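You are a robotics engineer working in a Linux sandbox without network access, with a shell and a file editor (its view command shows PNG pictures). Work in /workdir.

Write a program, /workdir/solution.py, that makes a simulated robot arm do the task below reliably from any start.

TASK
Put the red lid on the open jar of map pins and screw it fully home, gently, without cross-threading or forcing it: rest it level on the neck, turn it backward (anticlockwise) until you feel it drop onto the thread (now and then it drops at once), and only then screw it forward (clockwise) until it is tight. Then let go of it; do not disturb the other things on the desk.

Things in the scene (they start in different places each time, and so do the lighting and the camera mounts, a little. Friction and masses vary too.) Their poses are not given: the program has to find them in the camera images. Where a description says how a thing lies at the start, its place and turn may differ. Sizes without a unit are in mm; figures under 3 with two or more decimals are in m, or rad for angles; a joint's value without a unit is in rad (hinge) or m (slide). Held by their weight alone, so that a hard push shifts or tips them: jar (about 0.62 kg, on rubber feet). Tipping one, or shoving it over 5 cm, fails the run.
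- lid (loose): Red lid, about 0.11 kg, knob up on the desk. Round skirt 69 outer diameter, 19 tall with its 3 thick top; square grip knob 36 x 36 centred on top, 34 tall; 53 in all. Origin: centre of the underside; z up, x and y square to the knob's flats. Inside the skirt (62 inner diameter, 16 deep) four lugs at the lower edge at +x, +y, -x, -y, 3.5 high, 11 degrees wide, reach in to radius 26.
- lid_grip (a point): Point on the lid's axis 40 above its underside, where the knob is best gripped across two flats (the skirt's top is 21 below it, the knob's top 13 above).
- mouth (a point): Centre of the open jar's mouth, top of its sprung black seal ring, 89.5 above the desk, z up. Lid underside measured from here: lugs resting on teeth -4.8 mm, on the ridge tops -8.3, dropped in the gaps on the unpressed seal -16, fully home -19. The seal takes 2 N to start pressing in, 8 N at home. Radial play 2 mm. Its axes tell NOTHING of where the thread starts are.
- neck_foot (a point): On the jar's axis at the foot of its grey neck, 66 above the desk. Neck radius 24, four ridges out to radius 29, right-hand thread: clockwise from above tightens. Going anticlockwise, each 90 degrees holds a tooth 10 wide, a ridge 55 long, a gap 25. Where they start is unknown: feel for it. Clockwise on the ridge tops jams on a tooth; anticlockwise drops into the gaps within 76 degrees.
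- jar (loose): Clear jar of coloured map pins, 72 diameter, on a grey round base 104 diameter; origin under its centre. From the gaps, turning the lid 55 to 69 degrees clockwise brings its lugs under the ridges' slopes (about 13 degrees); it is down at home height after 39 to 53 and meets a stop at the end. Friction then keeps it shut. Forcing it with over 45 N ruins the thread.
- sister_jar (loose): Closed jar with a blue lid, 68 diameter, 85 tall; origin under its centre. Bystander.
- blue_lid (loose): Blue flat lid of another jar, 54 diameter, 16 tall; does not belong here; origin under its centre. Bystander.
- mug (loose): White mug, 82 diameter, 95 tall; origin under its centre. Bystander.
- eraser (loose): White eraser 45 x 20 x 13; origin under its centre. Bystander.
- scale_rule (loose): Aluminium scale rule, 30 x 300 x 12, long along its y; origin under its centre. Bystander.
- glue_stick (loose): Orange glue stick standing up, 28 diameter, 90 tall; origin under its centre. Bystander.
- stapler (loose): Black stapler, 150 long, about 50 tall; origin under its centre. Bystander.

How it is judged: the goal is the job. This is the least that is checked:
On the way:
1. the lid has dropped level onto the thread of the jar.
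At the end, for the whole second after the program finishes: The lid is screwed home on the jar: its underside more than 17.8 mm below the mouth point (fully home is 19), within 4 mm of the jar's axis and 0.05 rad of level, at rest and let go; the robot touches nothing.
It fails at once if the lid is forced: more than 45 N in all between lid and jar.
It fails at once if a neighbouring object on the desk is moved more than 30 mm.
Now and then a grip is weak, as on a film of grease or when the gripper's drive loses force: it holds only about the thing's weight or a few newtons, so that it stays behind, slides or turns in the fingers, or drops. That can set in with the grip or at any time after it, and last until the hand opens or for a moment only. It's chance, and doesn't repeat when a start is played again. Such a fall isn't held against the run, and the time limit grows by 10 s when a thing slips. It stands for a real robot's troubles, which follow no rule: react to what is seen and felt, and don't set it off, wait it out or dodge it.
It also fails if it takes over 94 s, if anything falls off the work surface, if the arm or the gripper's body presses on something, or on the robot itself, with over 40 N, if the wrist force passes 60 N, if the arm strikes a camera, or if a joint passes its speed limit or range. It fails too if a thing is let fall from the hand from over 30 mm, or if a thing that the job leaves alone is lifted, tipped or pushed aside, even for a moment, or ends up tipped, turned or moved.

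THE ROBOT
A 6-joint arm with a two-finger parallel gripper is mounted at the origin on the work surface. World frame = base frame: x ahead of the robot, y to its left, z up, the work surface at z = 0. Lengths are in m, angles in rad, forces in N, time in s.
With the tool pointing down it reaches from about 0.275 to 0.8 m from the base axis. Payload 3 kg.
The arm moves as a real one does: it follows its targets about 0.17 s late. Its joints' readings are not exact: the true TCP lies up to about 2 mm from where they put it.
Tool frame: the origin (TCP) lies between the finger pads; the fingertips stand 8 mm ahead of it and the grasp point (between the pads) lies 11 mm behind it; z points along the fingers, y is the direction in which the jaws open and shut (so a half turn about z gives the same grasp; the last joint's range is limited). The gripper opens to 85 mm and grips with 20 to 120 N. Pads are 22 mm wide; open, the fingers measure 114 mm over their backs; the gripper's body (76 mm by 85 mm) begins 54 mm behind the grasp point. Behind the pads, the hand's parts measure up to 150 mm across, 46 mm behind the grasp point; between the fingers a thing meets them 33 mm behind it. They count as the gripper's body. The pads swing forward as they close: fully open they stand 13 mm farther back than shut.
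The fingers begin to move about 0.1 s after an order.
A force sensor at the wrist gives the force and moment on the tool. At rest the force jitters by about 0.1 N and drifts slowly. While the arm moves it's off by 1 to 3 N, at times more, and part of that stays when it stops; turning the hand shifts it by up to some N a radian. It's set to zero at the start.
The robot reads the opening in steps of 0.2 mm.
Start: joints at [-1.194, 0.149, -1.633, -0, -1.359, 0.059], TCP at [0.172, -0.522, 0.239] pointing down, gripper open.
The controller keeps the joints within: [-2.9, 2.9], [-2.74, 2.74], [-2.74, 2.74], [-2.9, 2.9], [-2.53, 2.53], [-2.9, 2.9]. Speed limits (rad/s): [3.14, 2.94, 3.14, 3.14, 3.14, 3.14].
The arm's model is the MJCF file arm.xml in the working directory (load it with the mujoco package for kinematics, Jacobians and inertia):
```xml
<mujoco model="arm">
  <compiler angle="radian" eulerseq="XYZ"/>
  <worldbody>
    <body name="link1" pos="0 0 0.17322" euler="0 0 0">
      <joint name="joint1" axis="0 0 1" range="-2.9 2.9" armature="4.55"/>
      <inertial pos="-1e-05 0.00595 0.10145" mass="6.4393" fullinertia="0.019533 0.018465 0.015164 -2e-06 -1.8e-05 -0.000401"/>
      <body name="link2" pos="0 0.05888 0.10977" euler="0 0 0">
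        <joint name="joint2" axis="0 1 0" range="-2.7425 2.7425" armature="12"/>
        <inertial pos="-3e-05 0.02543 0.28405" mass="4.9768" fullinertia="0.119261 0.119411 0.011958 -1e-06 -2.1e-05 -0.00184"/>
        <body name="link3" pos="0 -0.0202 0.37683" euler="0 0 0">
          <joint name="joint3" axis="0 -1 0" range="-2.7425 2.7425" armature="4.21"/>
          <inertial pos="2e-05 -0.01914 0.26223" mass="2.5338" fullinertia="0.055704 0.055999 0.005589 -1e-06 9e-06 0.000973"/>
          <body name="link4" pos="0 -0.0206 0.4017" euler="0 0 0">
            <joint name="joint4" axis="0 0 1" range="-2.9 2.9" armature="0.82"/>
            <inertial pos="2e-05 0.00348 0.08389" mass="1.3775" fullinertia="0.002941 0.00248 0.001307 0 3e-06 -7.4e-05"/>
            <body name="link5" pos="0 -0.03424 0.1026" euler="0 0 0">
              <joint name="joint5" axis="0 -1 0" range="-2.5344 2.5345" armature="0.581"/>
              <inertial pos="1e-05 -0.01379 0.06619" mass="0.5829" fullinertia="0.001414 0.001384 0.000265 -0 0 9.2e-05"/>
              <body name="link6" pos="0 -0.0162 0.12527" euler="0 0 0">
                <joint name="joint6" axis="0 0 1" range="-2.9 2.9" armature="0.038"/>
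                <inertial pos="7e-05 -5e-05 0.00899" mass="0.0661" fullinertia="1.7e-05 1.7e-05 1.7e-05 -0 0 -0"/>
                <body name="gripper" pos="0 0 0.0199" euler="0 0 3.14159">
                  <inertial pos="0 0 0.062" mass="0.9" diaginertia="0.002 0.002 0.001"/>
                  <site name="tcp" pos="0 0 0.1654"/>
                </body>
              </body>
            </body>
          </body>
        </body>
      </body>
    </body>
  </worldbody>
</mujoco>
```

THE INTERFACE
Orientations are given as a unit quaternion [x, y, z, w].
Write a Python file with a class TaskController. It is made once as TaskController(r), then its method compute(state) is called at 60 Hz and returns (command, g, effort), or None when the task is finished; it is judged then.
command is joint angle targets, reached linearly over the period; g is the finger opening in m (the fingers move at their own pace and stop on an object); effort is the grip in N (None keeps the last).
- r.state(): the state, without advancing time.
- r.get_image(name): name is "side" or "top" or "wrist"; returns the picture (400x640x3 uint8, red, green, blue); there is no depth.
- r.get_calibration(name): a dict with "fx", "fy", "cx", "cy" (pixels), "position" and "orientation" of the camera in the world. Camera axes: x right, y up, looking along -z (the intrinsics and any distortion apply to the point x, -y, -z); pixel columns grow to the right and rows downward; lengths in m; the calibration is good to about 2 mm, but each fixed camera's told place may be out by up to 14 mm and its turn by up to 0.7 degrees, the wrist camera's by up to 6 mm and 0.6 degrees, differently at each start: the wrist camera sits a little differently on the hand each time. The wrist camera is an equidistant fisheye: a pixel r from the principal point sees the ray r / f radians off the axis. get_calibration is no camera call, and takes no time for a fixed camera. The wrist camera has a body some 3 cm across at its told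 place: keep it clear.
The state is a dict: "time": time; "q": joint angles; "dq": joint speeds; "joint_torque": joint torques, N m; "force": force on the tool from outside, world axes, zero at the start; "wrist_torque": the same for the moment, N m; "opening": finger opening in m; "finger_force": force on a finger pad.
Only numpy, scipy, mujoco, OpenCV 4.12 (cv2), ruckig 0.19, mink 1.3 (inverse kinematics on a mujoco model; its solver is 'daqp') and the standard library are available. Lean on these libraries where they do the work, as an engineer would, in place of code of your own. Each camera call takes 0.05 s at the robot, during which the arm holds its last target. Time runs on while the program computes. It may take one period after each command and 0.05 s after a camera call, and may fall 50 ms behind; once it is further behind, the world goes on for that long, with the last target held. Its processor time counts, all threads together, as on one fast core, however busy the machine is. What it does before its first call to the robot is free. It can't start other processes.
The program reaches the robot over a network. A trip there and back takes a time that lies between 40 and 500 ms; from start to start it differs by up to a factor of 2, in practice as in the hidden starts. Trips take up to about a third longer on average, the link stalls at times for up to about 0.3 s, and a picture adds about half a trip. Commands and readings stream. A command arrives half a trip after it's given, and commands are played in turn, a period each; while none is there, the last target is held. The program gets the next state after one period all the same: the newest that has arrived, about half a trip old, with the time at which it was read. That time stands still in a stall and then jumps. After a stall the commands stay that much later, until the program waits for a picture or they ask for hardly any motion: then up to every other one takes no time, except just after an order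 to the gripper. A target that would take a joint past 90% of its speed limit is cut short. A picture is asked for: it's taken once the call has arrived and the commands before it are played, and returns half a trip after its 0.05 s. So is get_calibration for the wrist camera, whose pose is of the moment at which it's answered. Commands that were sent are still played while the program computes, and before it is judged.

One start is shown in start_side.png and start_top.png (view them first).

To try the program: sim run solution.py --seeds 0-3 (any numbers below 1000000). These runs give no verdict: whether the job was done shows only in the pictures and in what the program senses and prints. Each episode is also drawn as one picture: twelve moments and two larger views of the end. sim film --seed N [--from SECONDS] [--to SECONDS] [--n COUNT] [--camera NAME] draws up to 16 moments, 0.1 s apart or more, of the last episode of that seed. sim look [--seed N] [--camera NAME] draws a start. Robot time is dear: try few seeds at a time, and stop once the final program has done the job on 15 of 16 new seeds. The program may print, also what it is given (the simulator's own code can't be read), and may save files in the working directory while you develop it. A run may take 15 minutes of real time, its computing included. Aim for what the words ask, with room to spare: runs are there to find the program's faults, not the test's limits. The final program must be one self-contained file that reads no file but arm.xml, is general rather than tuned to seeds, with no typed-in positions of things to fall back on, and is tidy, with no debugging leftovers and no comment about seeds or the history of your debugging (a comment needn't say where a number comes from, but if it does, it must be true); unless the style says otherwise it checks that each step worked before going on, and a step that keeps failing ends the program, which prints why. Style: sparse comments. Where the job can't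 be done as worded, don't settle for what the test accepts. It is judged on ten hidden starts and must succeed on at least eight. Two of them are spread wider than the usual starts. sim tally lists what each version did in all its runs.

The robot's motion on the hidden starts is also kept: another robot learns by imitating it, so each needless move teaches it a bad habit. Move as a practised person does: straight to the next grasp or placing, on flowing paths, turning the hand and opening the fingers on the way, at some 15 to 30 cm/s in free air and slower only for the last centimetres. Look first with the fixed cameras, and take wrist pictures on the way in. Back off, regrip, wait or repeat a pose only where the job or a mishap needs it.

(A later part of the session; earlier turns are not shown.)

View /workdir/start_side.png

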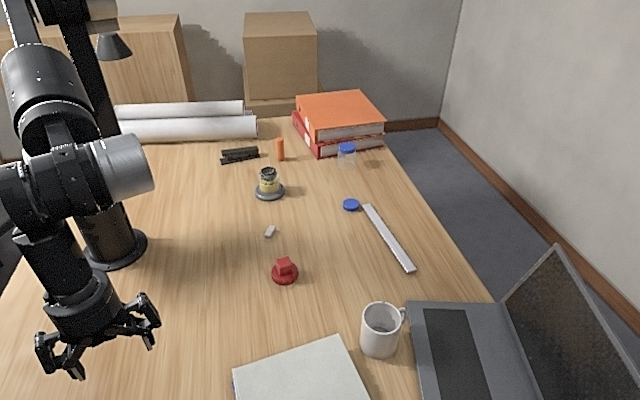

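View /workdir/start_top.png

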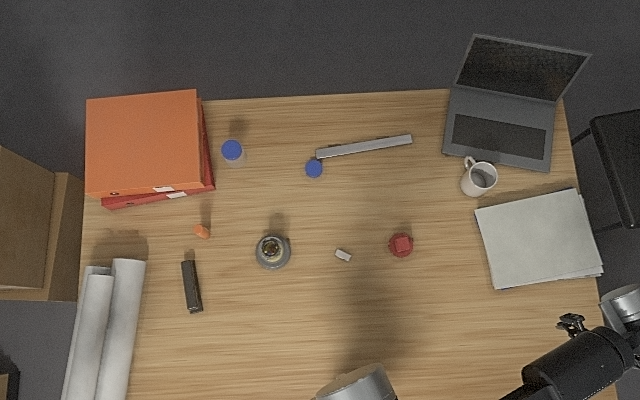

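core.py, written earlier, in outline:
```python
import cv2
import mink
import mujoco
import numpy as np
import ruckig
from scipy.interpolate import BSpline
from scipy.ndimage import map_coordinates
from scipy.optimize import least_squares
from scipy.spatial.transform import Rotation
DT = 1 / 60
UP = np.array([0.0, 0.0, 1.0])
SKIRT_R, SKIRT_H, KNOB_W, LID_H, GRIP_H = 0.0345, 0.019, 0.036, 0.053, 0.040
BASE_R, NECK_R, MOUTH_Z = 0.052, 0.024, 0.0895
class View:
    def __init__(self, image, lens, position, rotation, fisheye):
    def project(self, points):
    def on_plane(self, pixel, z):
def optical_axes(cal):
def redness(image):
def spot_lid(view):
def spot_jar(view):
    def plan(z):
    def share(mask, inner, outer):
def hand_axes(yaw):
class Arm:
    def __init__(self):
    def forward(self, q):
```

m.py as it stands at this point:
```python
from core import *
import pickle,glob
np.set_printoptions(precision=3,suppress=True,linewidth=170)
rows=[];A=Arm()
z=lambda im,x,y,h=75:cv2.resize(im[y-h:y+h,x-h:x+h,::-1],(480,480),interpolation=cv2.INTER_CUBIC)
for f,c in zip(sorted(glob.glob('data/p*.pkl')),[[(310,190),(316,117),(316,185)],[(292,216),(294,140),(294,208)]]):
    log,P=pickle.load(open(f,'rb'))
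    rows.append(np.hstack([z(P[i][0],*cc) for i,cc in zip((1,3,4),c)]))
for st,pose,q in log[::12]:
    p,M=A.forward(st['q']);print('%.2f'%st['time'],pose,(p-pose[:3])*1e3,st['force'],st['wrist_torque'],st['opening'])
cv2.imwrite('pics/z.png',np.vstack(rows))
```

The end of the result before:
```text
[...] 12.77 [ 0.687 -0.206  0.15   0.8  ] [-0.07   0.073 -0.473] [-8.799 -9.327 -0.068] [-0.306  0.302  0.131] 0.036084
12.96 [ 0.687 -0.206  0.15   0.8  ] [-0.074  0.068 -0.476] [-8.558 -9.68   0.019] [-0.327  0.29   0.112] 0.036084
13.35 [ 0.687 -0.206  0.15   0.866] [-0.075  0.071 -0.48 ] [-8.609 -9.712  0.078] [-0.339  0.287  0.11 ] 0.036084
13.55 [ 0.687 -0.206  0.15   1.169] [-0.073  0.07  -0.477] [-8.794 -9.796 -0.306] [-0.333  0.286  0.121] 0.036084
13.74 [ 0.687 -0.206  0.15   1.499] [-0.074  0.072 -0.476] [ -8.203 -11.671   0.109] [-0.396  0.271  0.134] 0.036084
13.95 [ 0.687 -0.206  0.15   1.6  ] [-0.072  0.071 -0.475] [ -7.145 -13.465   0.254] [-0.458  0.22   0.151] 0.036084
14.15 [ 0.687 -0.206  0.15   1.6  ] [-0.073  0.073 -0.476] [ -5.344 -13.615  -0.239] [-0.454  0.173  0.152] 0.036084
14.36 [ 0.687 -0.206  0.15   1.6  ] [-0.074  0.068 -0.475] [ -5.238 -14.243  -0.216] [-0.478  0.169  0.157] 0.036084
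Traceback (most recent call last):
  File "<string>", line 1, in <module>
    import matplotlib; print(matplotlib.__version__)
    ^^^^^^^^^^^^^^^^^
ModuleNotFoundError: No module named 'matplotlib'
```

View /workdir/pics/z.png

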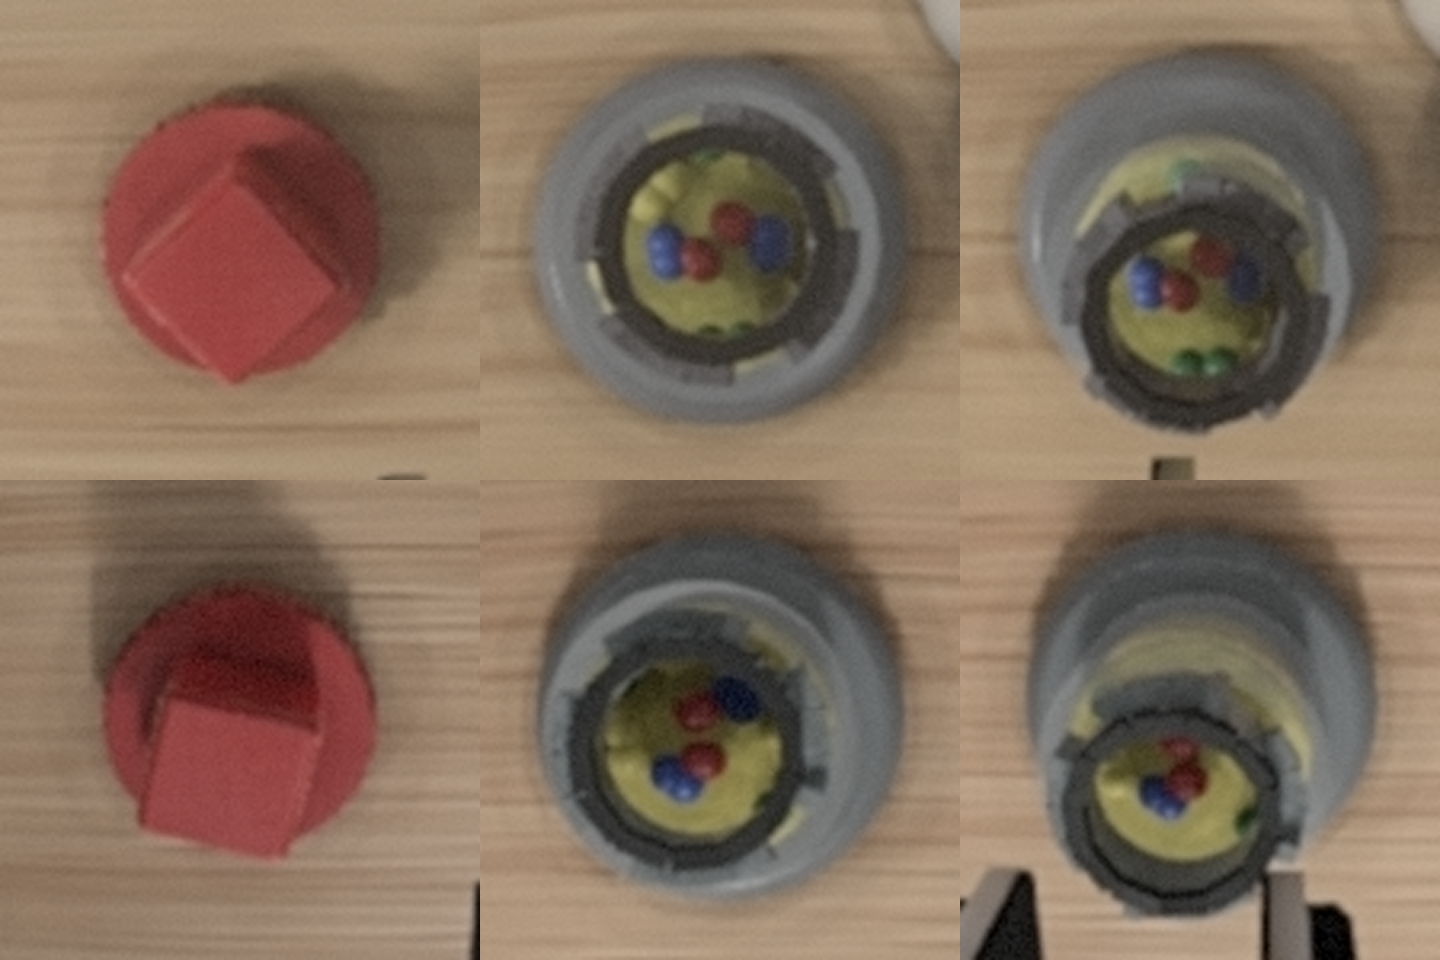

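```bash
cd /workdir; cat > t2.py <<'E'
from core import *
import pickle,glob,time
np.set_printoptions(precision=2,suppress=True,linewidth=170)
A=Arm()
def chan(im):
    f=cv2.GaussianBlur(im.astype('f4'),(0,0),.7); s=f[::4,::4].reshape(-1,3)
    w=np.median(s[(s[:,0]>1.25*s[:,2])&(s[:,0]>60)],0); f=f/w
    r,g,b=f[...,0],f[...,1],f[...,2]
    return dict(red=r-g,grey=b-r,dark=-g,bore=r)
def circ(n): a=np.linspace(0,2*np.pi,n,endpoint=False); return np.c_[np.cos(a),np.sin(a),0*a]
def edges(v,ch,P,N,w,thr):
    p=v.project(P);T=N[1];n=v.project(P+1e-4*N[0])-p;t=v.project(P+1e-4*T)-p
    m=np.c_[t[:,1],-t[:,0]];m/=np.linalg.norm(m,axis=1)[:,None];m*=np.sign((m*n).sum(1))[:,None]
    s=np.arange(-w,w+.1,.5);q=p[:,None]+s[None,:,None]*m[:,None]
    S=lambda q:map_coordinates(ch,[q[...,1],q[...,0]],order=1,mode='nearest')
    g=S(q-m[:,None])-S(q+m[:,None]);k=g[:,1:-1].argmax(1)+1;i=np.arange(len(k))
    a,b,c=g[i,k-1],g[i,k],g[i,k+1];d=s[k]+.25*(a-c)/np.minimum(a-2*b+c,-1e-9)
    ok=(b>thr)&(b>=a)&(b>=c)
    return p+d[:,None]*m,m,ok
out=[]
for f in sorted(glob.glob('data/p*.pkl')):
    log,P=pickle.load(open(f,'rb'))
    for im,c,st in P: print(st['force'],st['wrist_torque'],st['joint_torque'][5],st['q'][5])
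    H=[A.forward(p[2]['q']) for p in P];c=P[0][1]
    t0=H[0][1].T@(c['position']-H[0][0]);R0=H[0][1].T@optical_axes(c)
    C=[chan(p[0]) for p in P]
    def view(i,x): return View(P[i][0],c,H[i][0]+H[i][1]@(t0+x[:3]*1e-3),H[i][1]@Rotation.from_rotvec(x[3:6]*1e-3).as_matrix()@R0,True)
    # 6,7 lid 8,9 jar 10 dz lid 11 dz jar 12.. radii
    x=np.zeros(18);x[6:8]=spot_lid(view(1,x))[1][:2]*1e3;x[8:10]=spot_jar(view(3,x))[1][:2]*1e3
    n=circ(72);tg=np.cross(UP,n)
    for w in (10,5,3,2.5,2):
        obs=[]
        for i in range(7):
            v=view(i,x)
            for (k,kz,kr,r,z0,z1,ch,thr) in ([(6,10,12,.0345,0,.019,'red',.08)] if i<3 else [(8,11,13,.052,.001,.007,'grey',.05),(8,11,14,.019,.0895,.066,'bore',.05),(8,11,15,.024,.0895,.0895,'dark',.04)]):
                ctr=np.r_[x[k:k+2],x[kz]]*1e-3
                z=np.where(((v.position-ctr-r*n)*n).sum(1)>0,z0,z1)[:,None]*UP
                fn=lambda x,k=k,kz=kz,kr=kr,r=r,z=z:np.r_[x[k:k+2],x[kz]]*1e-3+(r+x[kr]*1e-3)*n+z
                e,m,ok=edges(v,C[i][ch],fn(x),(n,tg),w,thr)
                if w>5 and kr>13: continue
                obs.append((i,fn,e,m,ok))
        def res(x): return np.concatenate([((view(i,x).project(fn(x))-e)*m).sum(1)[ok] for i,fn,e,m,ok in obs]+[x[:3]/4,x[3:6]/6,x[10:]/1.5])
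        s=least_squares(res,x,loss='cauchy',f_scale=.6);x=s.x
    print(x,[round(float(np.median(abs(((view(i,x).project(fn(x))-e)*m).sum(1)[ok]))),2) for i,fn,e,m,ok in obs],[o[4].sum() for o in obs])
    row=[]
    for i in (1,4):
        im=cv2.resize(P[i][0][...,::-1],None,fx=3,fy=3,interpolation=cv2.INTER_CUBIC);v=view(i,x)
        dot=lambda p,col:[cv2.circle(im,tuple(np.round(q*3+1).astype(int).tolist()),1,col,-1) for q in p]
        for j,fn,e,m,ok in obs:
            if j==i: dot(v.project(fn(x)),(0,255,0));dot(e[ok],(255,0,255))
        o=P[i][2]['opening']/2;zt=-.005 if i==1 else .0065
        for sg in(-1,1):
            u=np.linspace(0,1,12)[:,None]
            for a,b,N in(([-.009,sg*o,zt],[.009,sg*o,zt],[0,0,1]),([-.011,sg*o,zt-.003],[-.011,sg*o,zt-.03],[-1,0,0])):
                Q=H[i][0]+(np.array(a)*(1-u)+np.array(b)*u)@H[i][1].T;dot(v.project(Q),(0,255,255))
                e,m,ok=edges(v,C[i]['dark'],Q,(H[i][1]@N,H[i][1]@(np.array(b)-a)*50),5,.1)
                if i==1:print(sg,N,((e-v.project(Q))*m).sum(1))
        row.append(im[330:1050,330:1230])
    out.append(np.hstack(row))
cv2.imwrite('pics/z.png',np.vstack(out))
E
python t2.py
```

View /workdir/pics/z.png

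```text
[ 1.61  6.01 -0.35] [ 0.04 -0.02  0.09] -0.7745020487836982 0.2787807761228766
[1.47 5.88 0.18] [ 0.03 -0.02  0.1 ] -0.7664816097197573 0.2700089348437886
[ 1.57  5.74 -0.09] [ 0.04 -0.01  0.1 ] -0.7650855192608416 0.2700107005451187
[ 1.73  5.79 -0.02] [ 0.03 -0.02  0.09] -0.7676139946085195 -0.39681208703445076
[ 1.94  5.62 -0.21] [ 0.03 -0.02  0.1 ] 0.7949955493584284 -0.3589322607807519
[-0.79  8.75  0.04] [ 0.04 -0.    0.13] -0.7708999362345088 -1.1585227644349765
[-5.13  8.96 -0.03] [0.04 0.02 0.12] -0.7834954718861323 -1.9588521111638837
[   3.78    2.79    1.97   -4.01    0.06   -2.99  631.06  116.28  575.26 -269.03   -0.22    0.47   -0.35   -0.46    0.98   -0.42    0.      0.  ] [0.2, 0.25, 0.23, 0.38, 0.73, 0.31, 0.31, 0.49, 0.72, 0.36, 0.81, 0.74, 0.4, 0.77, 0.72] [np.int64(56), np.int64(52), np.int64(58), np.int64(70), np.int64(58), np.int64(66), np.int64(52), np.int64(39), np.int64(56), np.int64(50), np.int64(32), np.int64(52), np.int64(48), np.int64(39), np.int64(44)]
-1 [0, 0, 1] [-0.79 -0.47 -0.09  0.27  0.01  0.22 -0.02  0.01  0.14 -0.02 -0.28 -0.98]
-1 [-1, 0, 0] [-0.95 -0.74 -0.81 -0.88 -0.92 -0.89 -0.87 -0.97 -0.84 -0.84 -0.85 -0.95]
1 [0, 0, 1] [-0.97 -0.74 -0.66 -0.64 -0.67 -0.8  -0.54 -0.41 -0.44 -0.53 -0.59 -0.97]
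1 [-1, 0, 0] [-1.28 -1.03 -1.25 -1.09 -1.13 -1.1  -1.24 -0.94  4.36  4.24 -2.51  3.42]
[-8.24 -3.82 -0.47] [-0.12  0.28  0.06] -0.7579112824430738 0.3085981224858407
[-8.13 -3.63 -0.3 ] [-0.11  0.27  0.06] -0.7643353628164266 0.2990778127817903
[-7.75 -3.57 -0.46] [-0.11  0.27  0.06] -0.7620054621390203 0.2990776118181782
[-8.24 -3.76  0.16] [-0.13  0.29  0.06] -0.7618465891234201 -0.26842476741383603
[-8.43 -3.71 -0.17] [-0.12  0.29  0.05] 0.7685969924437449 -0.24635043842961377
[-8.59 -9.65 -0.06] [-0.32  0.29  0.13] -0.7666551529592969 -1.0458592391669552
[ -5.19 -14.39  -0.18] [-0.49  0.17  0.16] -0.7594980456368925 -1.8461625315028471
[   1.58   -4.42   -0.49  -12.97   14.56   -2.7   617.34  157.2   682.16 -204.4     4.15   -0.28   -0.66    0.15    1.87    0.12    0.      0.  ] [0.27, 0.23, 0.39, 0.54, 0.44, 0.38, 0.52, 0.17, 0.47, 0.55, 0.29, 0.32, 0.39, 0.56, 0.45] [np.int64(70), np.int64(50), np.int64(66), np.int64(62), np.int64(39), np.int64(65), np.int64(42), np.int64(36), np.int64(69), np.int64(45), np.int64(27), np.int64(68), np.int64(50), np.int64(24), np.int64(67)]
-1 [0, 0, 1] [-1.76 -1.54 -1.61 -1.51 -1.79 -1.59 -1.82 -1.69 -1.95 -2.26 -3.1   2.63]
-1 [-1, 0, 0] [-0.84  0.23  0.44  0.46  0.52  0.54  0.52  0.76  0.62  0.69  0.63  0.67]
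1 [0, 0, 1] [-1.16 -1.34 -1.38 -1.23 -1.23 -1.55 -1.5  -1.41 -1.23 -1.12 -1.25  8.74]
1 [-1, 0, 0] [-1.13 -0.63 -0.78 -0.45 -0.51 -0.43 -0.17 -0.34 -0.42 -0.33  0.9  -1.43]
```

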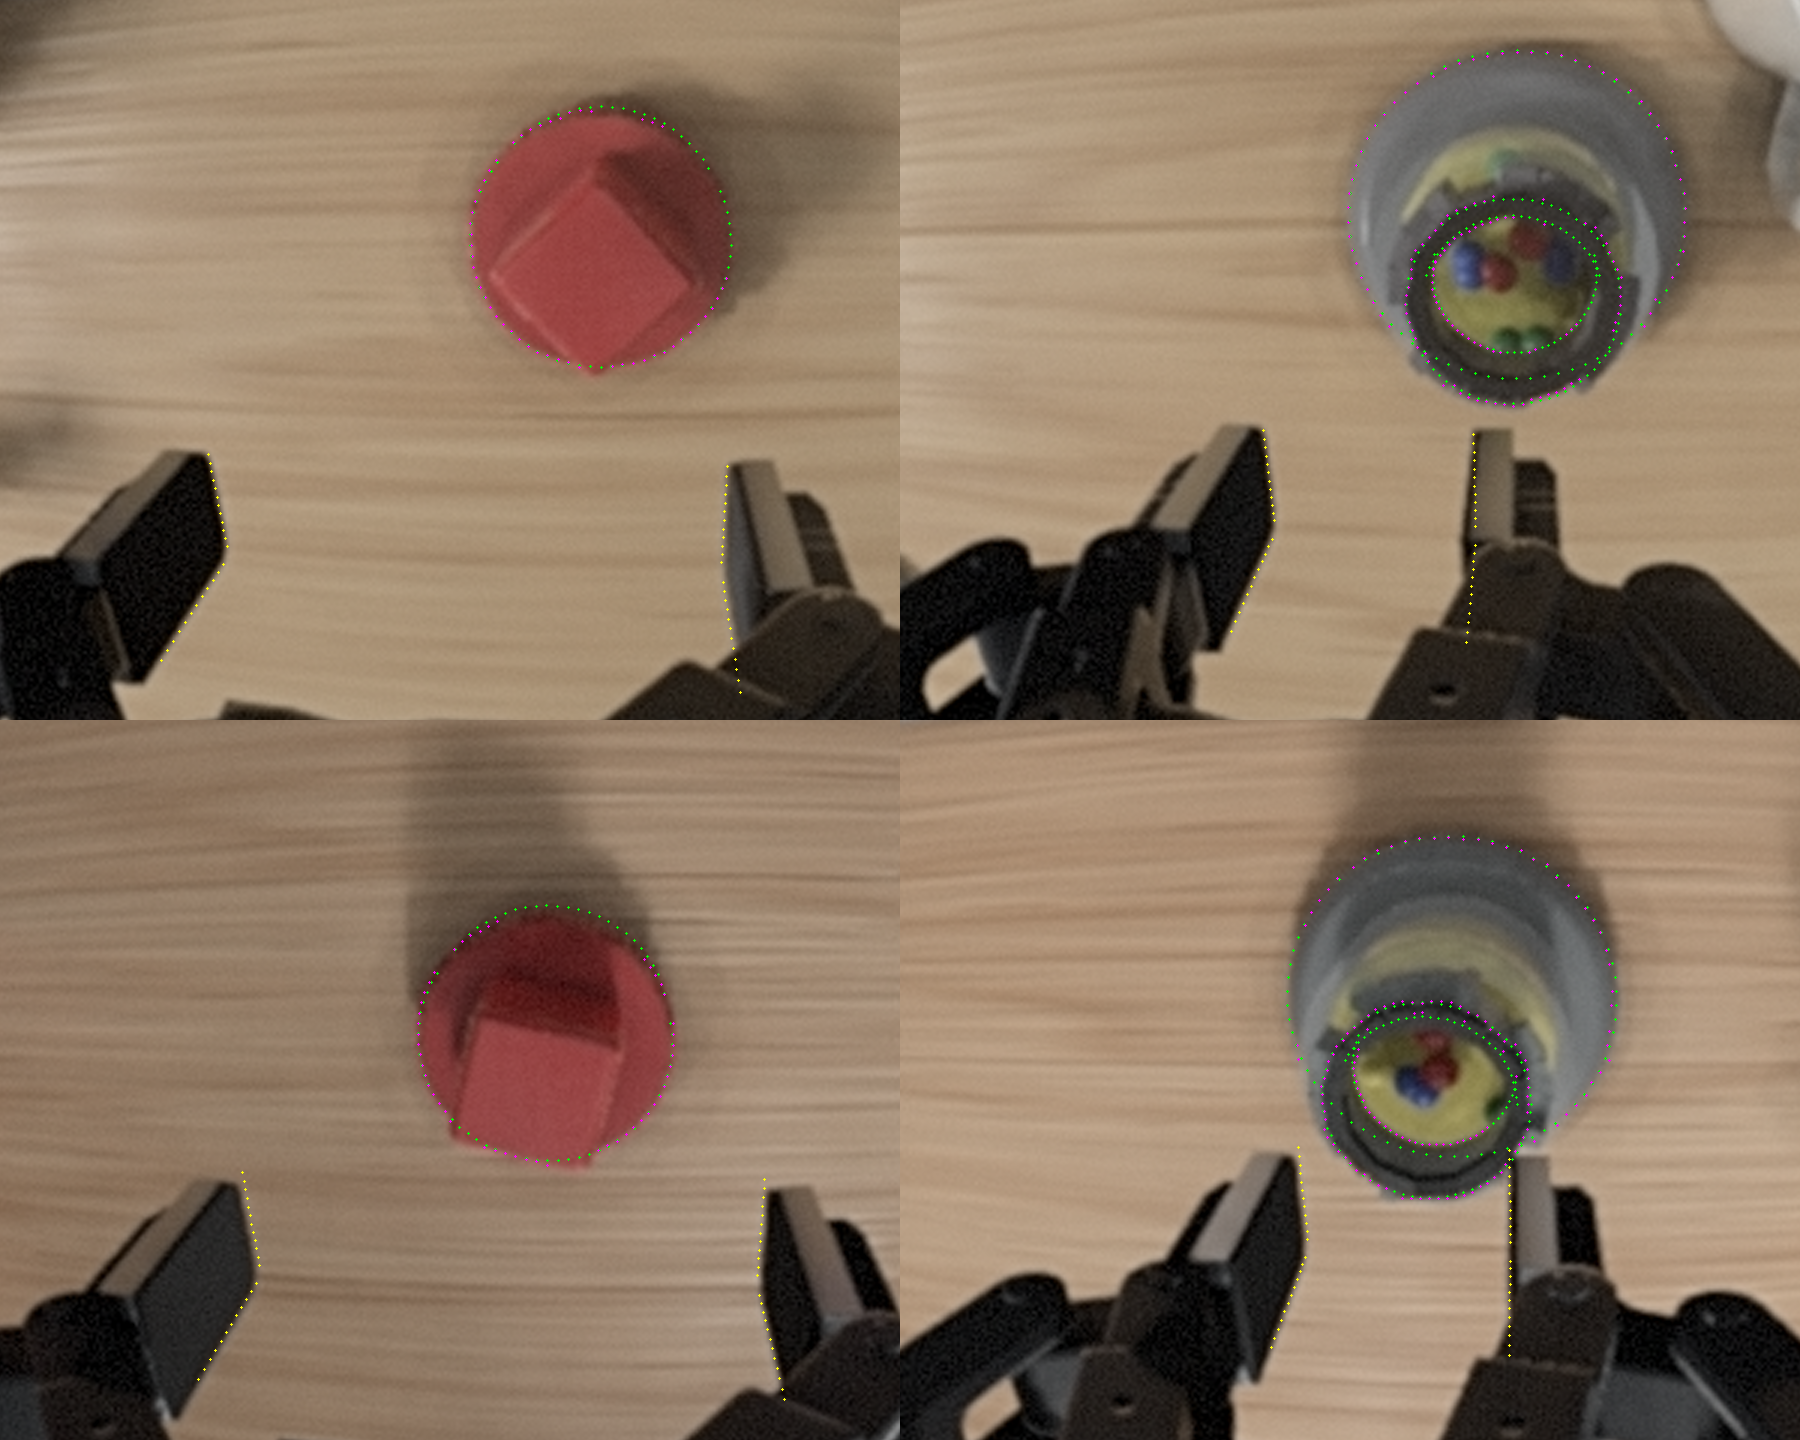

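```bash
cd /workdir; cat > t3.py <<'E'
import sys
exec(open('t2.py').read().split('out=[]')[0])
G=float(sys.argv[1]);MODE=sys.argv[2]
def chan(im):
    f=cv2.GaussianBlur((im.astype('f4')/255)**G,(0,0),.7); s=im[::4,::4].reshape(-1,3)
    w=(np.median(s[(s[:,0]>1.25*s[:,2])&(s[:,0]>60)],0)/255)**G; f=f/w
    r,g,b=f[...,0],f[...,1],f[...,2]
    if MODE=='n': return dict(red=(r-g)/(r+.3),grey=(b-r)/(b+.3),dark=-g,bore=r)
    return dict(red=r-g,grey=b-r,dark=-g,bore=r)
for f in sorted(glob.glob('data/p*.pkl')):
    log,P=pickle.load(open(f,'rb'))
    H=[A.forward(p[2]['q']) for p in P];c=P[0][1]
    t0=H[0][1].T@(c['position']-H[0][0]);R0=H[0][1].T@optical_axes(c)
    C=[chan(p[0]) for p in P]
    def view(i,x): return View(P[i][0],c,H[i][0]+H[i][1]@(t0+x[:3]*1e-3),H[i][1]@Rotation.from_rotvec(x[3:6]*1e-3).as_matrix()@R0,True)
    x=np.zeros(20);x[6:8]=spot_lid(view(1,x))[1][:2]*1e3;x[8:10]=spot_jar(view(3,x))[1][:2]*1e3
    n=circ(72);tg=np.cross(UP,n)
    for w in (16,8,4,3,2.5,2):
        obs=[]
        for i in range(7):
            v=view(i,x)
            for (k,kz,kr,r,z0,z1,ch,thr) in ([(6,10,12,.0345,0,.019,'red',.08)] if i<3 else [(8,11,13,.052,.001,.007,'grey',.05),(8,11,15,.024,.0895,.0895,'dark',.03)]):
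                ctr=np.r_[x[k:k+2],x[kz]]*1e-3
                z=np.where(((v.position-ctr-r*n)*n).sum(1)>0,z0,z1)[:,None]*UP
                fn=lambda x,k=k,kz=kz,kr=kr,r=r,z=z:np.r_[x[k:k+2],x[kz]+(x[14] if kr==13 else 0)]*1e-3+(r+x[kr]*1e-3)*n+z
                e,m,ok=edges(v,C[i][ch],fn(x),(n,tg),w,thr)
                if w>5 and kr>13: continue
                obs.append((i,fn,e,m,ok))
            if i==1:
              o=P[i][2]['opening']/2;zt=-.005
              for sg in(-1,1):
                u=np.linspace(0,1,12)[:,None]
                for a,b,N in(([-.008,sg*o,zt],[.008,sg*o,zt],[0,0,1]),([-.011,sg*o,zt-.003],[-.011,sg*o,zt-.018],[-1,0,0]),([.011,sg*(o+.002),zt],[.011,sg*(o+.0045),zt],[1,0,0])):
                    fn=lambda x,Q=np.array(a)*(1-u)+np.array(b)*u,sg=sg:H[1][0]+(Q+1e-3*np.c_[Q[:,0]/.011*x[16],0*u+sg*x[17],0*u+x[18]])@H[1][1].T
                    obs.append((i,fn)+edges(v,C[i]['dark'],fn(x),(H[i][1]@N,H[i][1]@(np.array(b)-a)*50),w,.1))
        rr=lambda x,o:((view(o[0],x).project(o[1](x))-o[2])*o[3]).sum(1)[o[4]]
        def res(x): return np.concatenate([rr(x,o) for o in obs]+[x[:3]/4,x[3:6]/6,x[10:]/1.5])
        s=least_squares(res,x,loss='soft_l1',f_scale=.4);x=s.x
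    print(x[:6],x[6:10],'dz',x[10:12],'r lid,base,zbase,seal',x[12:16],'pad',x[16:19],'\n',[round(float(np.median(abs(rr(x,o)))),2) for o in obs])
    for o in obs:
        if len(o[4])==72:
            k=6 if o[0]<3 else 8
            def r2(d):y=x.copy();y[k:k+2]+=d;return rr(y,o)
            print(o[0],least_squares(r2,[0,0],loss='soft_l1',f_scale=.4).x,end=' ')
    print()
E
for a in "1 l" "2.2 l" "1 n" "2.2 n"; do echo $a; python t3.py $a; done
```

```text
1 l
[ 3.42  2.7   1.44 -5.04 -0.12  1.31] [ 630.54  116.39  574.92 -269.1 ] dz [ 0.16 -1.48] r lid,base,zbase,seal [-0.41 -0.68  3.85 -0.05] pad [-1.18 -0.12 -1.27] 
 [0.24, 0.26, 0.06, 0.02, 0.42, 0.09, 0.03, 0.4, 0.27, 0.39, 0.43, 0.38, 0.53, 0.47, 0.5, 0.28, 0.41]
0 [ 0.1  -0.04] 1 [-0.06  0.08] 2 [-0.06 -0.04] 3 [ 0.23 -0.09] 3 [-0.09 -0.13] 4 [0.08 0.06] 4 [-0.05  0.23] 5 [0.07 0.02] 5 [ 0.06 -0.  ] 6 [ 0.   -0.12] 6 [-0.06  0.09] 
[  3.1   -4.68   2.41 -14.     7.    -0.54] [ 616.12  157.55  682.18 -204.23] dz [ 0.29 -2.42] r lid,base,zbase,seal [-0.63 -0.31  2.71  0.1 ] pad [-1.33 -0.31 -1.02] 
 [0.41, 0.46, 0.12, 0.09, 0.27, 0.11, 0.11, 0.37, 0.46, 0.45, 0.33, 0.51, 0.48, 0.75, 0.41, 0.37, 0.42]
0 [ 0.08 -0.11] 1 [-0.13  0.15] 2 [-0.01 -0.06] 3 [ 0.26 -0.34] 3 [-0.12 -0.07] 4 [0.05 0.38] 4 [0.14 0.12] 5 [ 0.1  -0.36] 5 [-0.06  0.23] 6 [ 0.05 -0.5 ] 6 [-0.17  0.01] 
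2.2 l
[ 3.21  2.35  2.45 -6.3   0.04  0.95] [ 629.75  116.95  574.74 -269.04] dz [ 0.54 -2.17] r lid,base,zbase,seal [-0.68 -1.14  5.19  0.03] pad [-1.15 -0.45 -0.44] 
 [0.27, 0.33, 0.08, 0.05, 0.29, 0.07, 0.05, 0.23, 0.37, 0.43, 0.4, 0.41, 0.44, 0.59, 0.47, 0.37, 0.5]
0 [0.23 0.03] 1 [-0.13  0.04] 2 [-0.16 -0.01] 3 [ 0.15 -0.21] 3 [-0.05 -0.05] 4 [ 0.18 -0.07] 4 [-0.21  0.26] 5 [0.15 0.13] 5 [0.14 0.04] 6 [-0.24 -0.22] 6 [0.03 0.08] 
[ -0.96  -5.92   3.29 -20.26  30.58  -2.4 ] [ 618.64  156.62  682.34 -204.09] dz [ 0.94 -5.95] r lid,base,zbase,seal [-0.82  0.54 -6.81  0.34] pad [-1.36 -1.27 -0.35] 
 [0.38, 0.36, 0.26, 0.07, 0.05, 0.25, 0.12, 0.06, 0.47, 0.58, 0.3, 0.67, 0.62, 0.94, 0.32, 0.83, 0.45]
0 [ 0.01 -0.11] 1 [-0.4   0.23] 2 [ 0.37 -0.16] 3 [-0.33 -0.13] 3 [ 0.04 -0.03] 4 [0.32 0.47] 4 [ 0.22 -0.03] 5 [ 0.59 -0.37] 5 [-0.1   0.19] 6 [ 0.44 -0.34] 6 [-0.29 -0.05] 
1 n
[ 3.35  2.71  1.75 -4.67  0.27  1.06] [ 630.95  116.25  574.93 -269.01] dz [ 0.22 -1.62] r lid,base,zbase,seal [-0.3  -0.3   3.01 -0.07] pad [-1.18 -0.15 -1.03] 
 [0.26, 0.34, 0.06, 0.02, 0.57, 0.08, 0.04, 0.48, 0.24, 0.29, 0.42, 0.4, 0.55, 0.41, 0.52, 0.28, 0.42]
0 [ 0.15 -0.13] 1 [-0.11  0.16] 2 [-0.05 -0.08] 3 [ 0.19 -0.07] 3 [-0.08 -0.16] 4 [0.06 0.14] 4 [-0.03  0.2 ] 5 [-0.02 -0.03] 5 [ 0.06 -0.02] 6 [ 0.12 -0.06] 6 [-0.1  0.1] 
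[  3.24  -4.44   2.37 -12.8    5.76   0.13] [ 616.21  157.64  682.1  -204.26] dz [ 0.27 -2.18] r lid,base,zbase,seal [-0.46 -0.05  1.74  0.1 ] pad [-1.33 -0.29 -1.15] 
 [0.38, 0.39, 0.13, 0.1, 0.27, 0.12, 0.09, 0.36, 0.31, 0.49, 0.34, 0.37, 0.56, 0.58, 0.4, 0.44, 0.43]
0 [ 0.06 -0.09] 1 [-0.08  0.11] 2 [-0.01 -0.07] 3 [ 0.26 -0.43] 3 [-0.11 -0.04] 4 [0.1  0.18] 4 [0.15 0.22] 5 [ 0.01 -0.55] 5 [-0.04  0.26] 6 [-0.05 -0.48] 6 [-0.13 -0.03] 
2.2 n
[ 2.95  2.49  1.72 -5.03  1.49  1.03] [ 630.73  116.51  574.81 -268.84] dz [ 0.16 -1.17] r lid,base,zbase,seal [-0.03 -0.22  3.02 -0.02] pad [-1.13 -0.48 -1.24] 
 [0.22, 0.26, 0.09, 0.06, 0.38, 0.06, 0.05, 0.32, 0.23, 0.33, 0.35, 0.4, 0.43, 0.42, 0.48, 0.23, 0.46]
0 [ 0.1 -0.1] 1 [-0.11  0.16] 2 [-0.05 -0.07] 3 [ 0.21 -0.06] 3 [-0.07 -0.14] 4 [0.12 0.15] 4 [-0.16  0.18] 5 [ 0.03 -0.01] 5 [0.14 0.03] 6 [ 0.07 -0.1 ] 6 [-0.11  0.09] 
[  2.92  -4.67   2.77 -13.92   7.85  -0.72] [ 616.36  157.49  682.23 -204.28] dz [ 0.42 -2.36] r lid,base,zbase,seal [-0.38  0.11  2.63  0.25] pad [-1.23 -0.56 -0.64] 
 [0.45, 0.32, 0.11, 0.13, 0.14, 0.13, 0.08, 0.11, 0.49, 0.43, 0.37, 0.49, 0.57, 0.64, 0.4, 0.45, 0.51]
0 [ 0.13 -0.11] 1 [-0.11  0.11] 2 [-0.02 -0.05] 3 [ 0.21 -0.29] 3 [-0.1  -0.04] 4 [0.01 0.21] 4 [0.16 0.19] 5 [ 0.2 -0.5] 5 [-0.02  0.25] 6 [-0.11 -0.4 ] 6 [-0.11 -0.05]
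```

```bash
cd /workdir; cat > part1.py <<'E'
"""Put the red lid on the jar: rest it on the neck, back it off until it drops, screw it home."""
from collections import deque, namedtuple

import cv2
import mink
import mujoco
import numpy as np
import ruckig
from scipy.interpolate import BSpline
from scipy.ndimage import map_coordinates
from scipy.optimize import least_squares
from scipy.spatial.transform import Rotation

cv2.setNumThreads(1)

DT = 1 / 60
DEG = np.pi / 180
UP = np.array([0.0, 0.0, 1.0])
FLAT = np.array([1.0, 1.0, 0.0])

SKIRT_R, SKIRT_H, KNOB_W, LID_H = 0.0345, 0.019, 0.036, 0.053
BASE_R, NECK_R, MOUTH_Z = 0.052, 0.024, 0.0895
# Depths of the lid's underside below the mouth.
ON_TEETH, ON_RIDGES, IN_GAPS, HOME = 0.0048, 0.0083, 0.016, 0.019

GRIP_Z = 0.029  # TCP above the lid's underside
LOOK_Z = 0.115
CARRY_Z = MOUTH_Z + GRIP_Z + 0.034
FULL_OPEN, PART_OPEN = 0.085, 0.062
GRIP_FORCE = 60.0


class Failure(Exception):
    """A step that cannot be recovered."""


def wrap(angle, period=2 * np.pi):
    return (angle + period / 2) % period - period / 2


def heading(angle):
    return np.stack([np.cos(angle), np.sin(angle), np.zeros_like(angle)], axis=-1)


def bearing(vector):
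    return np.arctan2(vector[1], vector[0])


def hand_axes(yaw):
    return np.column_stack([heading(yaw), heading(yaw - np.pi / 2), -UP])


CIRCLE = heading(np.linspace(0, 2 * np.pi, 72, endpoint=False))


# ---------------------------------------------------------------- vision

def optical_axes(calibration):
    return Rotation.from_quat(calibration["orientation"]).as_matrix() * [1, -1, -1]


class Camera:
    def __init__(self, lens, position, axes, fisheye=False):
        self.focal = np.array([lens["fx"], lens["fy"]])
        self.centre = np.array([lens["cx"], lens["cy"]])
        self.position, self.axes, self.fisheye = np.asarray(position), axes, fisheye

    def project(self, points):
        p = (points - self.position) @ self.axes
        if self.fisheye:
            r = np.hypot(p[..., :1], p[..., 1:2]) + 1e-12
            return self.centre + self.focal * p[..., :2] * np.arctan2(r, p[..., 2:]) / r
        return self.centre + self.focal * p[..., :2] / np.maximum(p[..., 2:], 1e-3)

    def on_plane(self, pixel, z):
        u = (pixel - self.centre) / self.focal
        r = np.linalg.norm(u) + 1e-12
        ray = self.axes @ (np.r_[u * np.sin(r) / r, np.cos(r)] if self.fisheye else np.r_[u, 1])
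        return self.position + ray * (z - self.position[2]) / ray[2]


class Picture:
    """Colour channels relative to the desk's wood, which takes out the lighting."""

    def __init__(self, image):
        some = image[::6, ::6].reshape(-1, 3).astype(np.float32)
        warm = (some[:, 0] > 1.25 * some[:, 2]) & (some[:, 0] < 1.7 * some[:, 1]) & (some[:, 0] > 50)
        wood = np.median(some[warm] if warm.any() else some, axis=0) + 0.1
        smooth = cv2.GaussianBlur(image.astype(np.float32), (0, 0), 0.7)
        r, g, b = (plane / level for plane, level in zip(cv2.split(smooth), wood))
        self.red = (r - g) / (r + 0.3)
        self.grey = (b - r) / (b + 0.3)
        self.dark = -g
        self.shade = r
        self.lid_coloured = (self.red > 0.22) & (b > 1.05 * g)
        self.desk_coloured = (np.abs(self.red) < 0.1) & (np.abs(self.grey) < 0.13)


def sample(channel, pixels):
    return map_coordinates(channel, [pixels[..., 1], pixels[..., 0]], np.float32, order=1, mode="nearest")


def within_reach(x, y):
    return (x > 0.1) & (np.hypot(x, y) > 0.26) & (np.hypot(x, y) < 0.84)


def spot_lid(picture, camera, z=0.0):
    """Place of the red blob that best matches the silhouette of a lid standing at height z."""
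    count, labels, stats, centres = cv2.connectedComponentsWithStats(picture.lid_coloured.astype(np.uint8))
    shape = np.vstack([CIRCLE * SKIRT_R, CIRCLE * SKIRT_R + UP * SKIRT_H, CIRCLE * KNOB_W / 2 + UP * LID_H])
    best, place = 0.5, None
    for i in range(1, count):
        area = stats[i, cv2.CC_STAT_AREA]
        if area < 80:
            continue
        guess = camera.on_plane(centres[i], z + 0.022) - UP * 0.022
        if not within_reach(*guess[:2]):
            continue
        hull = cv2.convexHull(np.round(camera.project(shape + guess)).astype(np.int32))
        drawn = cv2.fillConvexPoly(np.zeros(labels.shape, np.uint8), hull, 1) > 0
        shared = np.count_nonzero(labels[drawn] == i)
        overlap = shared / (np.count_nonzero(drawn) + area - shared)
        if overlap > best:
            best, place = overlap, guess
    return place


def spot_jar(picture, camera):
    """Place of a grey disc of the base's size, with desk all round it and a dark ring above."""
    cell = 0.004
    x, y = np.meshgrid(np.arange(0.05, 0.9, cell), np.arange(-0.7, 0.7, cell), indexing="ij")
    low, high = (camera.project(np.dstack([x, y, np.full_like(x, z)])).astype(np.float32) for z in (0.008, MOUTH_Z))
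    u, v = np.mgrid[-17:18, -17:18] * cell
    radius = np.hypot(u, v)

    def share(mask, pixels, inner, outer):
        plan = cv2.remap(mask.astype(np.float32), pixels, None, cv2.INTER_LINEAR)
        halves = [((radius >= inner) & (radius <= outer) & (side >= 0)).astype(np.float32) for side in (u, -u, v, -v)]
        return np.min([cv2.filter2D(plan, -1, half / half.sum()) for half in halves], axis=0)

    score = (share(picture.grey > 0.13, low, 0.039, 0.050) * share(picture.desk_coloured, low, 0.056, 0.068)
             * share(picture.shade < 0.45, high, 0.016, 0.026) * within_reach(x, y))
    best = np.unravel_index(score.argmax(), score.shape)
    return np.array([x[best], y[best], 0.0]) if score[best] > 0.12 else None


def knob_turn(views):
    """Yaw of the knob's flats, from (picture, camera, lid place) views of its square top."""
    turns = np.arange(0, 90) * DEG
    sides = turns[:, None, None] + np.arange(4)[:, None] * np.pi / 2
    outward = heading(sides)
    edges = outward * KNOB_W / 2 + heading(sides + np.pi / 2) * np.linspace(-0.015, 0.015, 15)[:, None]
    score = 0
    for picture, camera, lid in views:
        across = [sample(picture.shade, camera.project(lid + UP * LID_H + edges + outward * shift)).mean(axis=2)
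                  for shift in np.linspace(-0.0025, 0.0025, 6)]
        score = score + np.sqrt(np.abs(np.diff(across, axis=0)).max(axis=0)).sum(axis=1)
    return turns[np.argmax(score)]


def crowding(views, yaw):
    """Share of the room that the knuckles need at the lid in which no view sees bare desk."""
    span = np.linspace(0.05, 0.085, 6)
    room = np.array([heading(yaw) * x + heading(yaw + np.pi / 2) * y + UP * z
                     for x in (-0.025, 0, 0.025) for y in np.r_[span, -span] for z in (0.06, 0.08)])
    return np.min([1 - sample(picture.desk_coloured | picture.lid_coloured, camera.project(lid + room))
                   for picture, camera, lid in views], axis=0).mean()


# Points on a body's outline, with their outward and tangent directions; the channel falls going outward.
Outline = namedtuple("Outline", "body points outward along channel contrast")
Edges = namedtuple("Edges", "body points hand pixels normals")


class WristVision:
    """Fits the camera's mount and the places of things together to edges in the wrist pictures."""

    IN_HAND = ("pads", "held")

    def __init__(self, calibration, hand):
        self.lens = calibration
        self.mount = hand[1].T @ (calibration["position"] - hand[0]), hand[1].T @ optical_axes(calibration)
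        self.value, self.prior, self.edges = {"pads": np.zeros(3)}, {}, []
        self.expect("shift", np.zeros(3), 0.004)
        self.expect("tilt", np.zeros(3), 0.004)

    def expect(self, name, value, spread):
        self.value[name] = np.array(value)
        self.prior[name] = np.array(value), np.array(spread)
        self.edges = [e for e in self.edges if e.body != name]

    def camera(self, hand=None):
        origin, axes = hand or (np.zeros(3), np.eye(3))
        return Camera(self.lens, origin + axes @ (self.mount[0] + self.value["shift"]),
                      axes @ cv2.Rodrigues(self.value["tilt"])[0] @ self.mount[1], fisheye=True)

    def cylinder(self, body, hand, radius, bottom, top, channel, contrast):
        facing = CIRCLE @ (self.camera(hand).position - self.value[body]) > radius
        points = CIRCLE * radius + np.where(facing, bottom, top)[:, None] * UP
        return Outline(body, points, CIRCLE, np.cross(UP, CIRCLE), channel, contrast)

    def find_edges(self, outline, hand, window):
        camera, points = self.camera(hand), outline.points + self.value[outline.body]
        pixels = camera.project(points)
        normals = (camera.project(points + 1e-4 * outline.along) - pixels)[:, ::-1] * [1, -1]
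        side = np.sum(normals * (camera.project(points + 1e-4 * outline.outward) - pixels), axis=1)
        normals *= (np.sign(side) / np.linalg.norm(normals, axis=1))[:, None]
        steps = np.arange(-window - 1.5, window + 1.6, 0.5)
        profile = sample(outline.channel, pixels[:, None] + steps[:, None] * normals[:, None])
        fall = profile[:, :-4] - profile[:, 4:]
        k = fall[:, 1:-1].argmax(axis=1) + 1
        before, peak, after = (fall[np.arange(len(k)), k + i] for i in (-1, 0, 1))
        shift = steps[k + 2] + 0.25 * (before - after) / np.minimum(before - 2 * peak + after, -1e-9)
        good = (peak > outline.contrast) & (peak >= before) & (peak >= after)
        return Edges(outline.body, outline.points[good], hand, (pixels + shift[:, None] * normals)[good], normals[good])

    def misfit(self, edges):
        pixels = self.camera(edges.hand).project(edges.points + self.value[edges.body])
        return np.sum((pixels - edges.pixels) * edges.normals, axis=1)

    def adjust(self, names, edges):
        def residuals(x):
            self.value.update(zip(names, x.reshape(-1, 3) / 1000))
            priors = [(self.value[name] - self.prior[name][0]) / self.prior[name][1] for name in names]
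            return np.concatenate([self.misfit(e) for e in edges] + priors)

        start = 1000 * np.concatenate([self.value[name] for name in names])
        residuals(least_squares(residuals, start, loss="soft_l1", f_scale=0.6, ftol=1e-3, max_nfev=15).x)

    def lock_on(self, name, outlines, hand, windows):
        """Move one thing onto its edges; return the share of its outline that then fits."""
        for window in windows:
            sought = outlines()
            found = [self.find_edges(outline, hand, window) for outline in sought]
            self.adjust([name], found)
        fitting = sum(np.count_nonzero(np.abs(self.misfit(e)) < 1.2) for e in found)
        return fitting / sum(len(outline.points) for outline in sought), found

    def see_pads(self, picture):
        """Calibrate the mount on the tips of the fully open pads."""
        half, gap, tip = 0.00975, FULL_OPEN / 2 - 0.0002, -0.0061  # as the pads appear in pictures
        x, y, z = np.eye(3)
        lines = [line for s in (-1, 1) for line in (
            ([-0.007, s * gap, tip], [0.007, s * gap, tip], z, x),
            ([-half, s * gap, tip - 0.003], [-half, s * gap, tip - 0.017], -x, z),
            ([half, s * (gap + 0.002), tip], [half, s * (gap + 0.0045), tip], x, y))]
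        starts, ends, outward, along = map(np.array, zip(*lines))
        pads = Outline("pads", np.linspace(starts, ends, 12).reshape(-1, 3), np.tile(outward, (12, 1)),
                       np.tile(along, (12, 1)), picture.dark, 0.08)
        quality, found = self.lock_on("shift", lambda: [pads], None, (18, 8, 3, 2))
        if quality > 0.6:
            self.edges += found
        else:
            self.value["shift"] = np.zeros(3)
        return quality > 0.6

    def see_lid(self, picture, hand, guess, height_spread=0.0003):
        self.expect("lid", guess, [0.03, 0.03, height_spread])
        quality, _ = self.lock_on(
            "lid", lambda: [self.cylinder("lid", hand, SKIRT_R - 0.0003, 0, SKIRT_H, picture.red, 0.06)], hand, (9, 4, 2))
        return self.value["lid"].copy() if quality > 0.4 else None

    def see_held(self, picture, guess):
        """The held lid's underside in the tool frame."""
        self.expect("held", guess, [0.003, 0.001, 0.003])

        def near_half():
            skirt = self.cylinder("held", None, SKIRT_R - 0.0002, 0, -SKIRT_H, picture.red, 0.06)
            seen = CIRCLE[:, 0] > -0.05
            return [skirt._replace(points=skirt.points[seen], outward=skirt.outward[seen], along=skirt.along[seen])]

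        quality, _ = self.lock_on("held", near_half, None, (16, 6, 2))
        return self.value["held"].copy() if quality > 0.5 else None

    def see_jar(self, picture, hand, guess):
        self.expect("jar", guess, [0.03, 0.03, 0.0005])

        def base():
            return [self.cylinder("jar", hand, BASE_R - 0.0002, 0.001, 0.008, picture.grey, 0.04)]

        def base_and_seal():
            return base() + [self.cylinder("jar", hand, NECK_R, MOUTH_Z - 0.003, MOUTH_Z, picture.dark, 0.03)]

        self.lock_on("jar", base, hand, (10, 4))
        quality, found = self.lock_on("jar", base_and_seal, hand, (2.5, 2))
        if quality < 0.45:
            return None
        self.adjust(["shift", "tilt", "jar"], self.edges + found)
        return self.value["jar"] * FLAT


# ---------------------------------------------------------------- motion

class Arm:
    """Kinematics; a pose is (x, y, z, yaw) with the hand pointing down."""

    def __init__(self):
        model = mujoco.MjModel.from_xml_path("arm.xml")
        self.configuration = mink.Configuration(model)
        self.task = mink.FrameTask("tcp", "site", position_cost=1.0, orientation_cost=0.3)
        self.limits = [mink.ConfigurationLimit(model)]

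    def forward(self, q):
        self.configuration.update(q)
        tcp = self.configuration.get_transform_frame_to_world("tcp", "site")
        return tcp.translation().copy(), tcp.rotation().as_matrix()

    def inverse(self, pose, q):
        self.configuration.update(q)
        self.task.set_target(mink.SE3.from_rotation_and_translation(mink.SO3.from_matrix(hand_axes(pose[3])), pose[:3]))
        for _ in range(2):
            step = mink.solve_ik(self.configuration, [self.task], DT, "daqp", damping=1e-6, limits=self.limits)
            self.configuration.integrate_inplace(step, DT)
        return self.configuration.q.copy()


def glide(corners, speed, end_speed=0.0):
    """Poses, a period apart, along a jerk-limited path that rounds the given corners."""
    degree = min(2, len(corners) - 1)
    knots = np.r_[np.zeros(degree), np.linspace(0, 1, len(corners) - degree + 1), np.ones(degree)]
    curve = BSpline(knots, np.array(corners), degree)
    u = np.linspace(0, 1, 400)
    length = np.r_[0, np.cumsum(np.linalg.norm(np.diff(curve(u), axis=0) * [1, 1, 1, 0.12], axis=1) + 1e-9)]
    request, timing = ruckig.InputParameter(1), ruckig.Trajectory(1)
    request.current_position, request.target_position, request.target_velocity = [0.0], [length[-1]], [end_speed]
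    request.max_velocity, request.max_acceleration, request.max_jerk = [speed], [0.7], [4.0]
    ruckig.Ruckig(1).calculate(request, timing)
    times = np.minimum(np.arange(DT, timing.duration + DT, DT), timing.duration)
    return curve(np.interp([timing.at_time(t)[0][0] for t in times], length, u))

E
cat > t4.py <<'E'
from part1 import *
import pickle,glob,time
np.set_printoptions(precision=4,suppress=True,linewidth=170)
A=Arm()
for f in sorted(glob.glob('data/s*.pkl')):
    D=pickle.load(open(f,'rb'));V=[]
    for n in('top','side'):
        t=time.time();im,c=D[n];cam=Camera(c,c['position'],optical_axes(c));p=Picture(im)
        a=spot_lid(p,cam);b=spot_jar(p,cam);V.append((p,cam,a));print(n,a,b,round(knob_turn(V[-1:])/DEG),round(time.time()-t,3))
    W=WristVision(D['wrist'][1],A.forward(np.array([-1.1941,.149605,-1.63354,8e-5,-1.359497,.0589])));t=time.time()
    print(f,round(knob_turn(V)/DEG),[round(float(crowding(V,y*DEG)),2) for y in(0,45,90,135)],W.see_pads(Picture(D['wrist'][0])),W.value['shift'],time.time()-t)
for f in sorted(glob.glob('data/p*.pkl')):
    log,P=pickle.load(open(f,'rb'));H=[A.forward(p[2]['q']) for p in P];W=WristVision(P[0][1],H[0])
    print(f,W.see_pads(Picture(P[1][0])),W.value['shift'])
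    for i in range(7):
        t=time.time();p=Picture(P[i][0]);cam=W.camera(H[i])
        if i<3: g=spot_lid(p,cam);l=W.see_lid(p,H[i],g);print(g,l,knob_turn([(p,cam,l)])/DEG,time.time()-t)
        else: g=spot_jar(p,cam);print(g,W.see_jar(p,H[i],g),W.value['shift'],W.value['tilt'],time.time()-t)
E
OMP_NUM_THREADS=1 python t4.py
```

```text
top [0.6127 0.1377 0.    ] [ 0.562 -0.244  0.   ] 40 0.067
Traceback (most recent call last):
  File "/workdir/t4.py", line 9, in <module>
    a=spot_lid(p,cam);b=spot_jar(p,cam);V.append((p,cam,a));print(n,a,b,round(knob_turn(V[-1:])/DEG),round(time.time()-t,3))
                                                                              ~~~~~~~~~^^^^^^^^
  File "/workdir/part1.py", line 155, in knob_turn
    across = [sample(picture.shade, camera.project(lid + UP * LID_H + edges + outward * shift)).mean(axis=2)
                                                   ~~~~^~~~~~~~~~~~
TypeError: unsupported operand type(s) for +: 'NoneType' and 'float'
```

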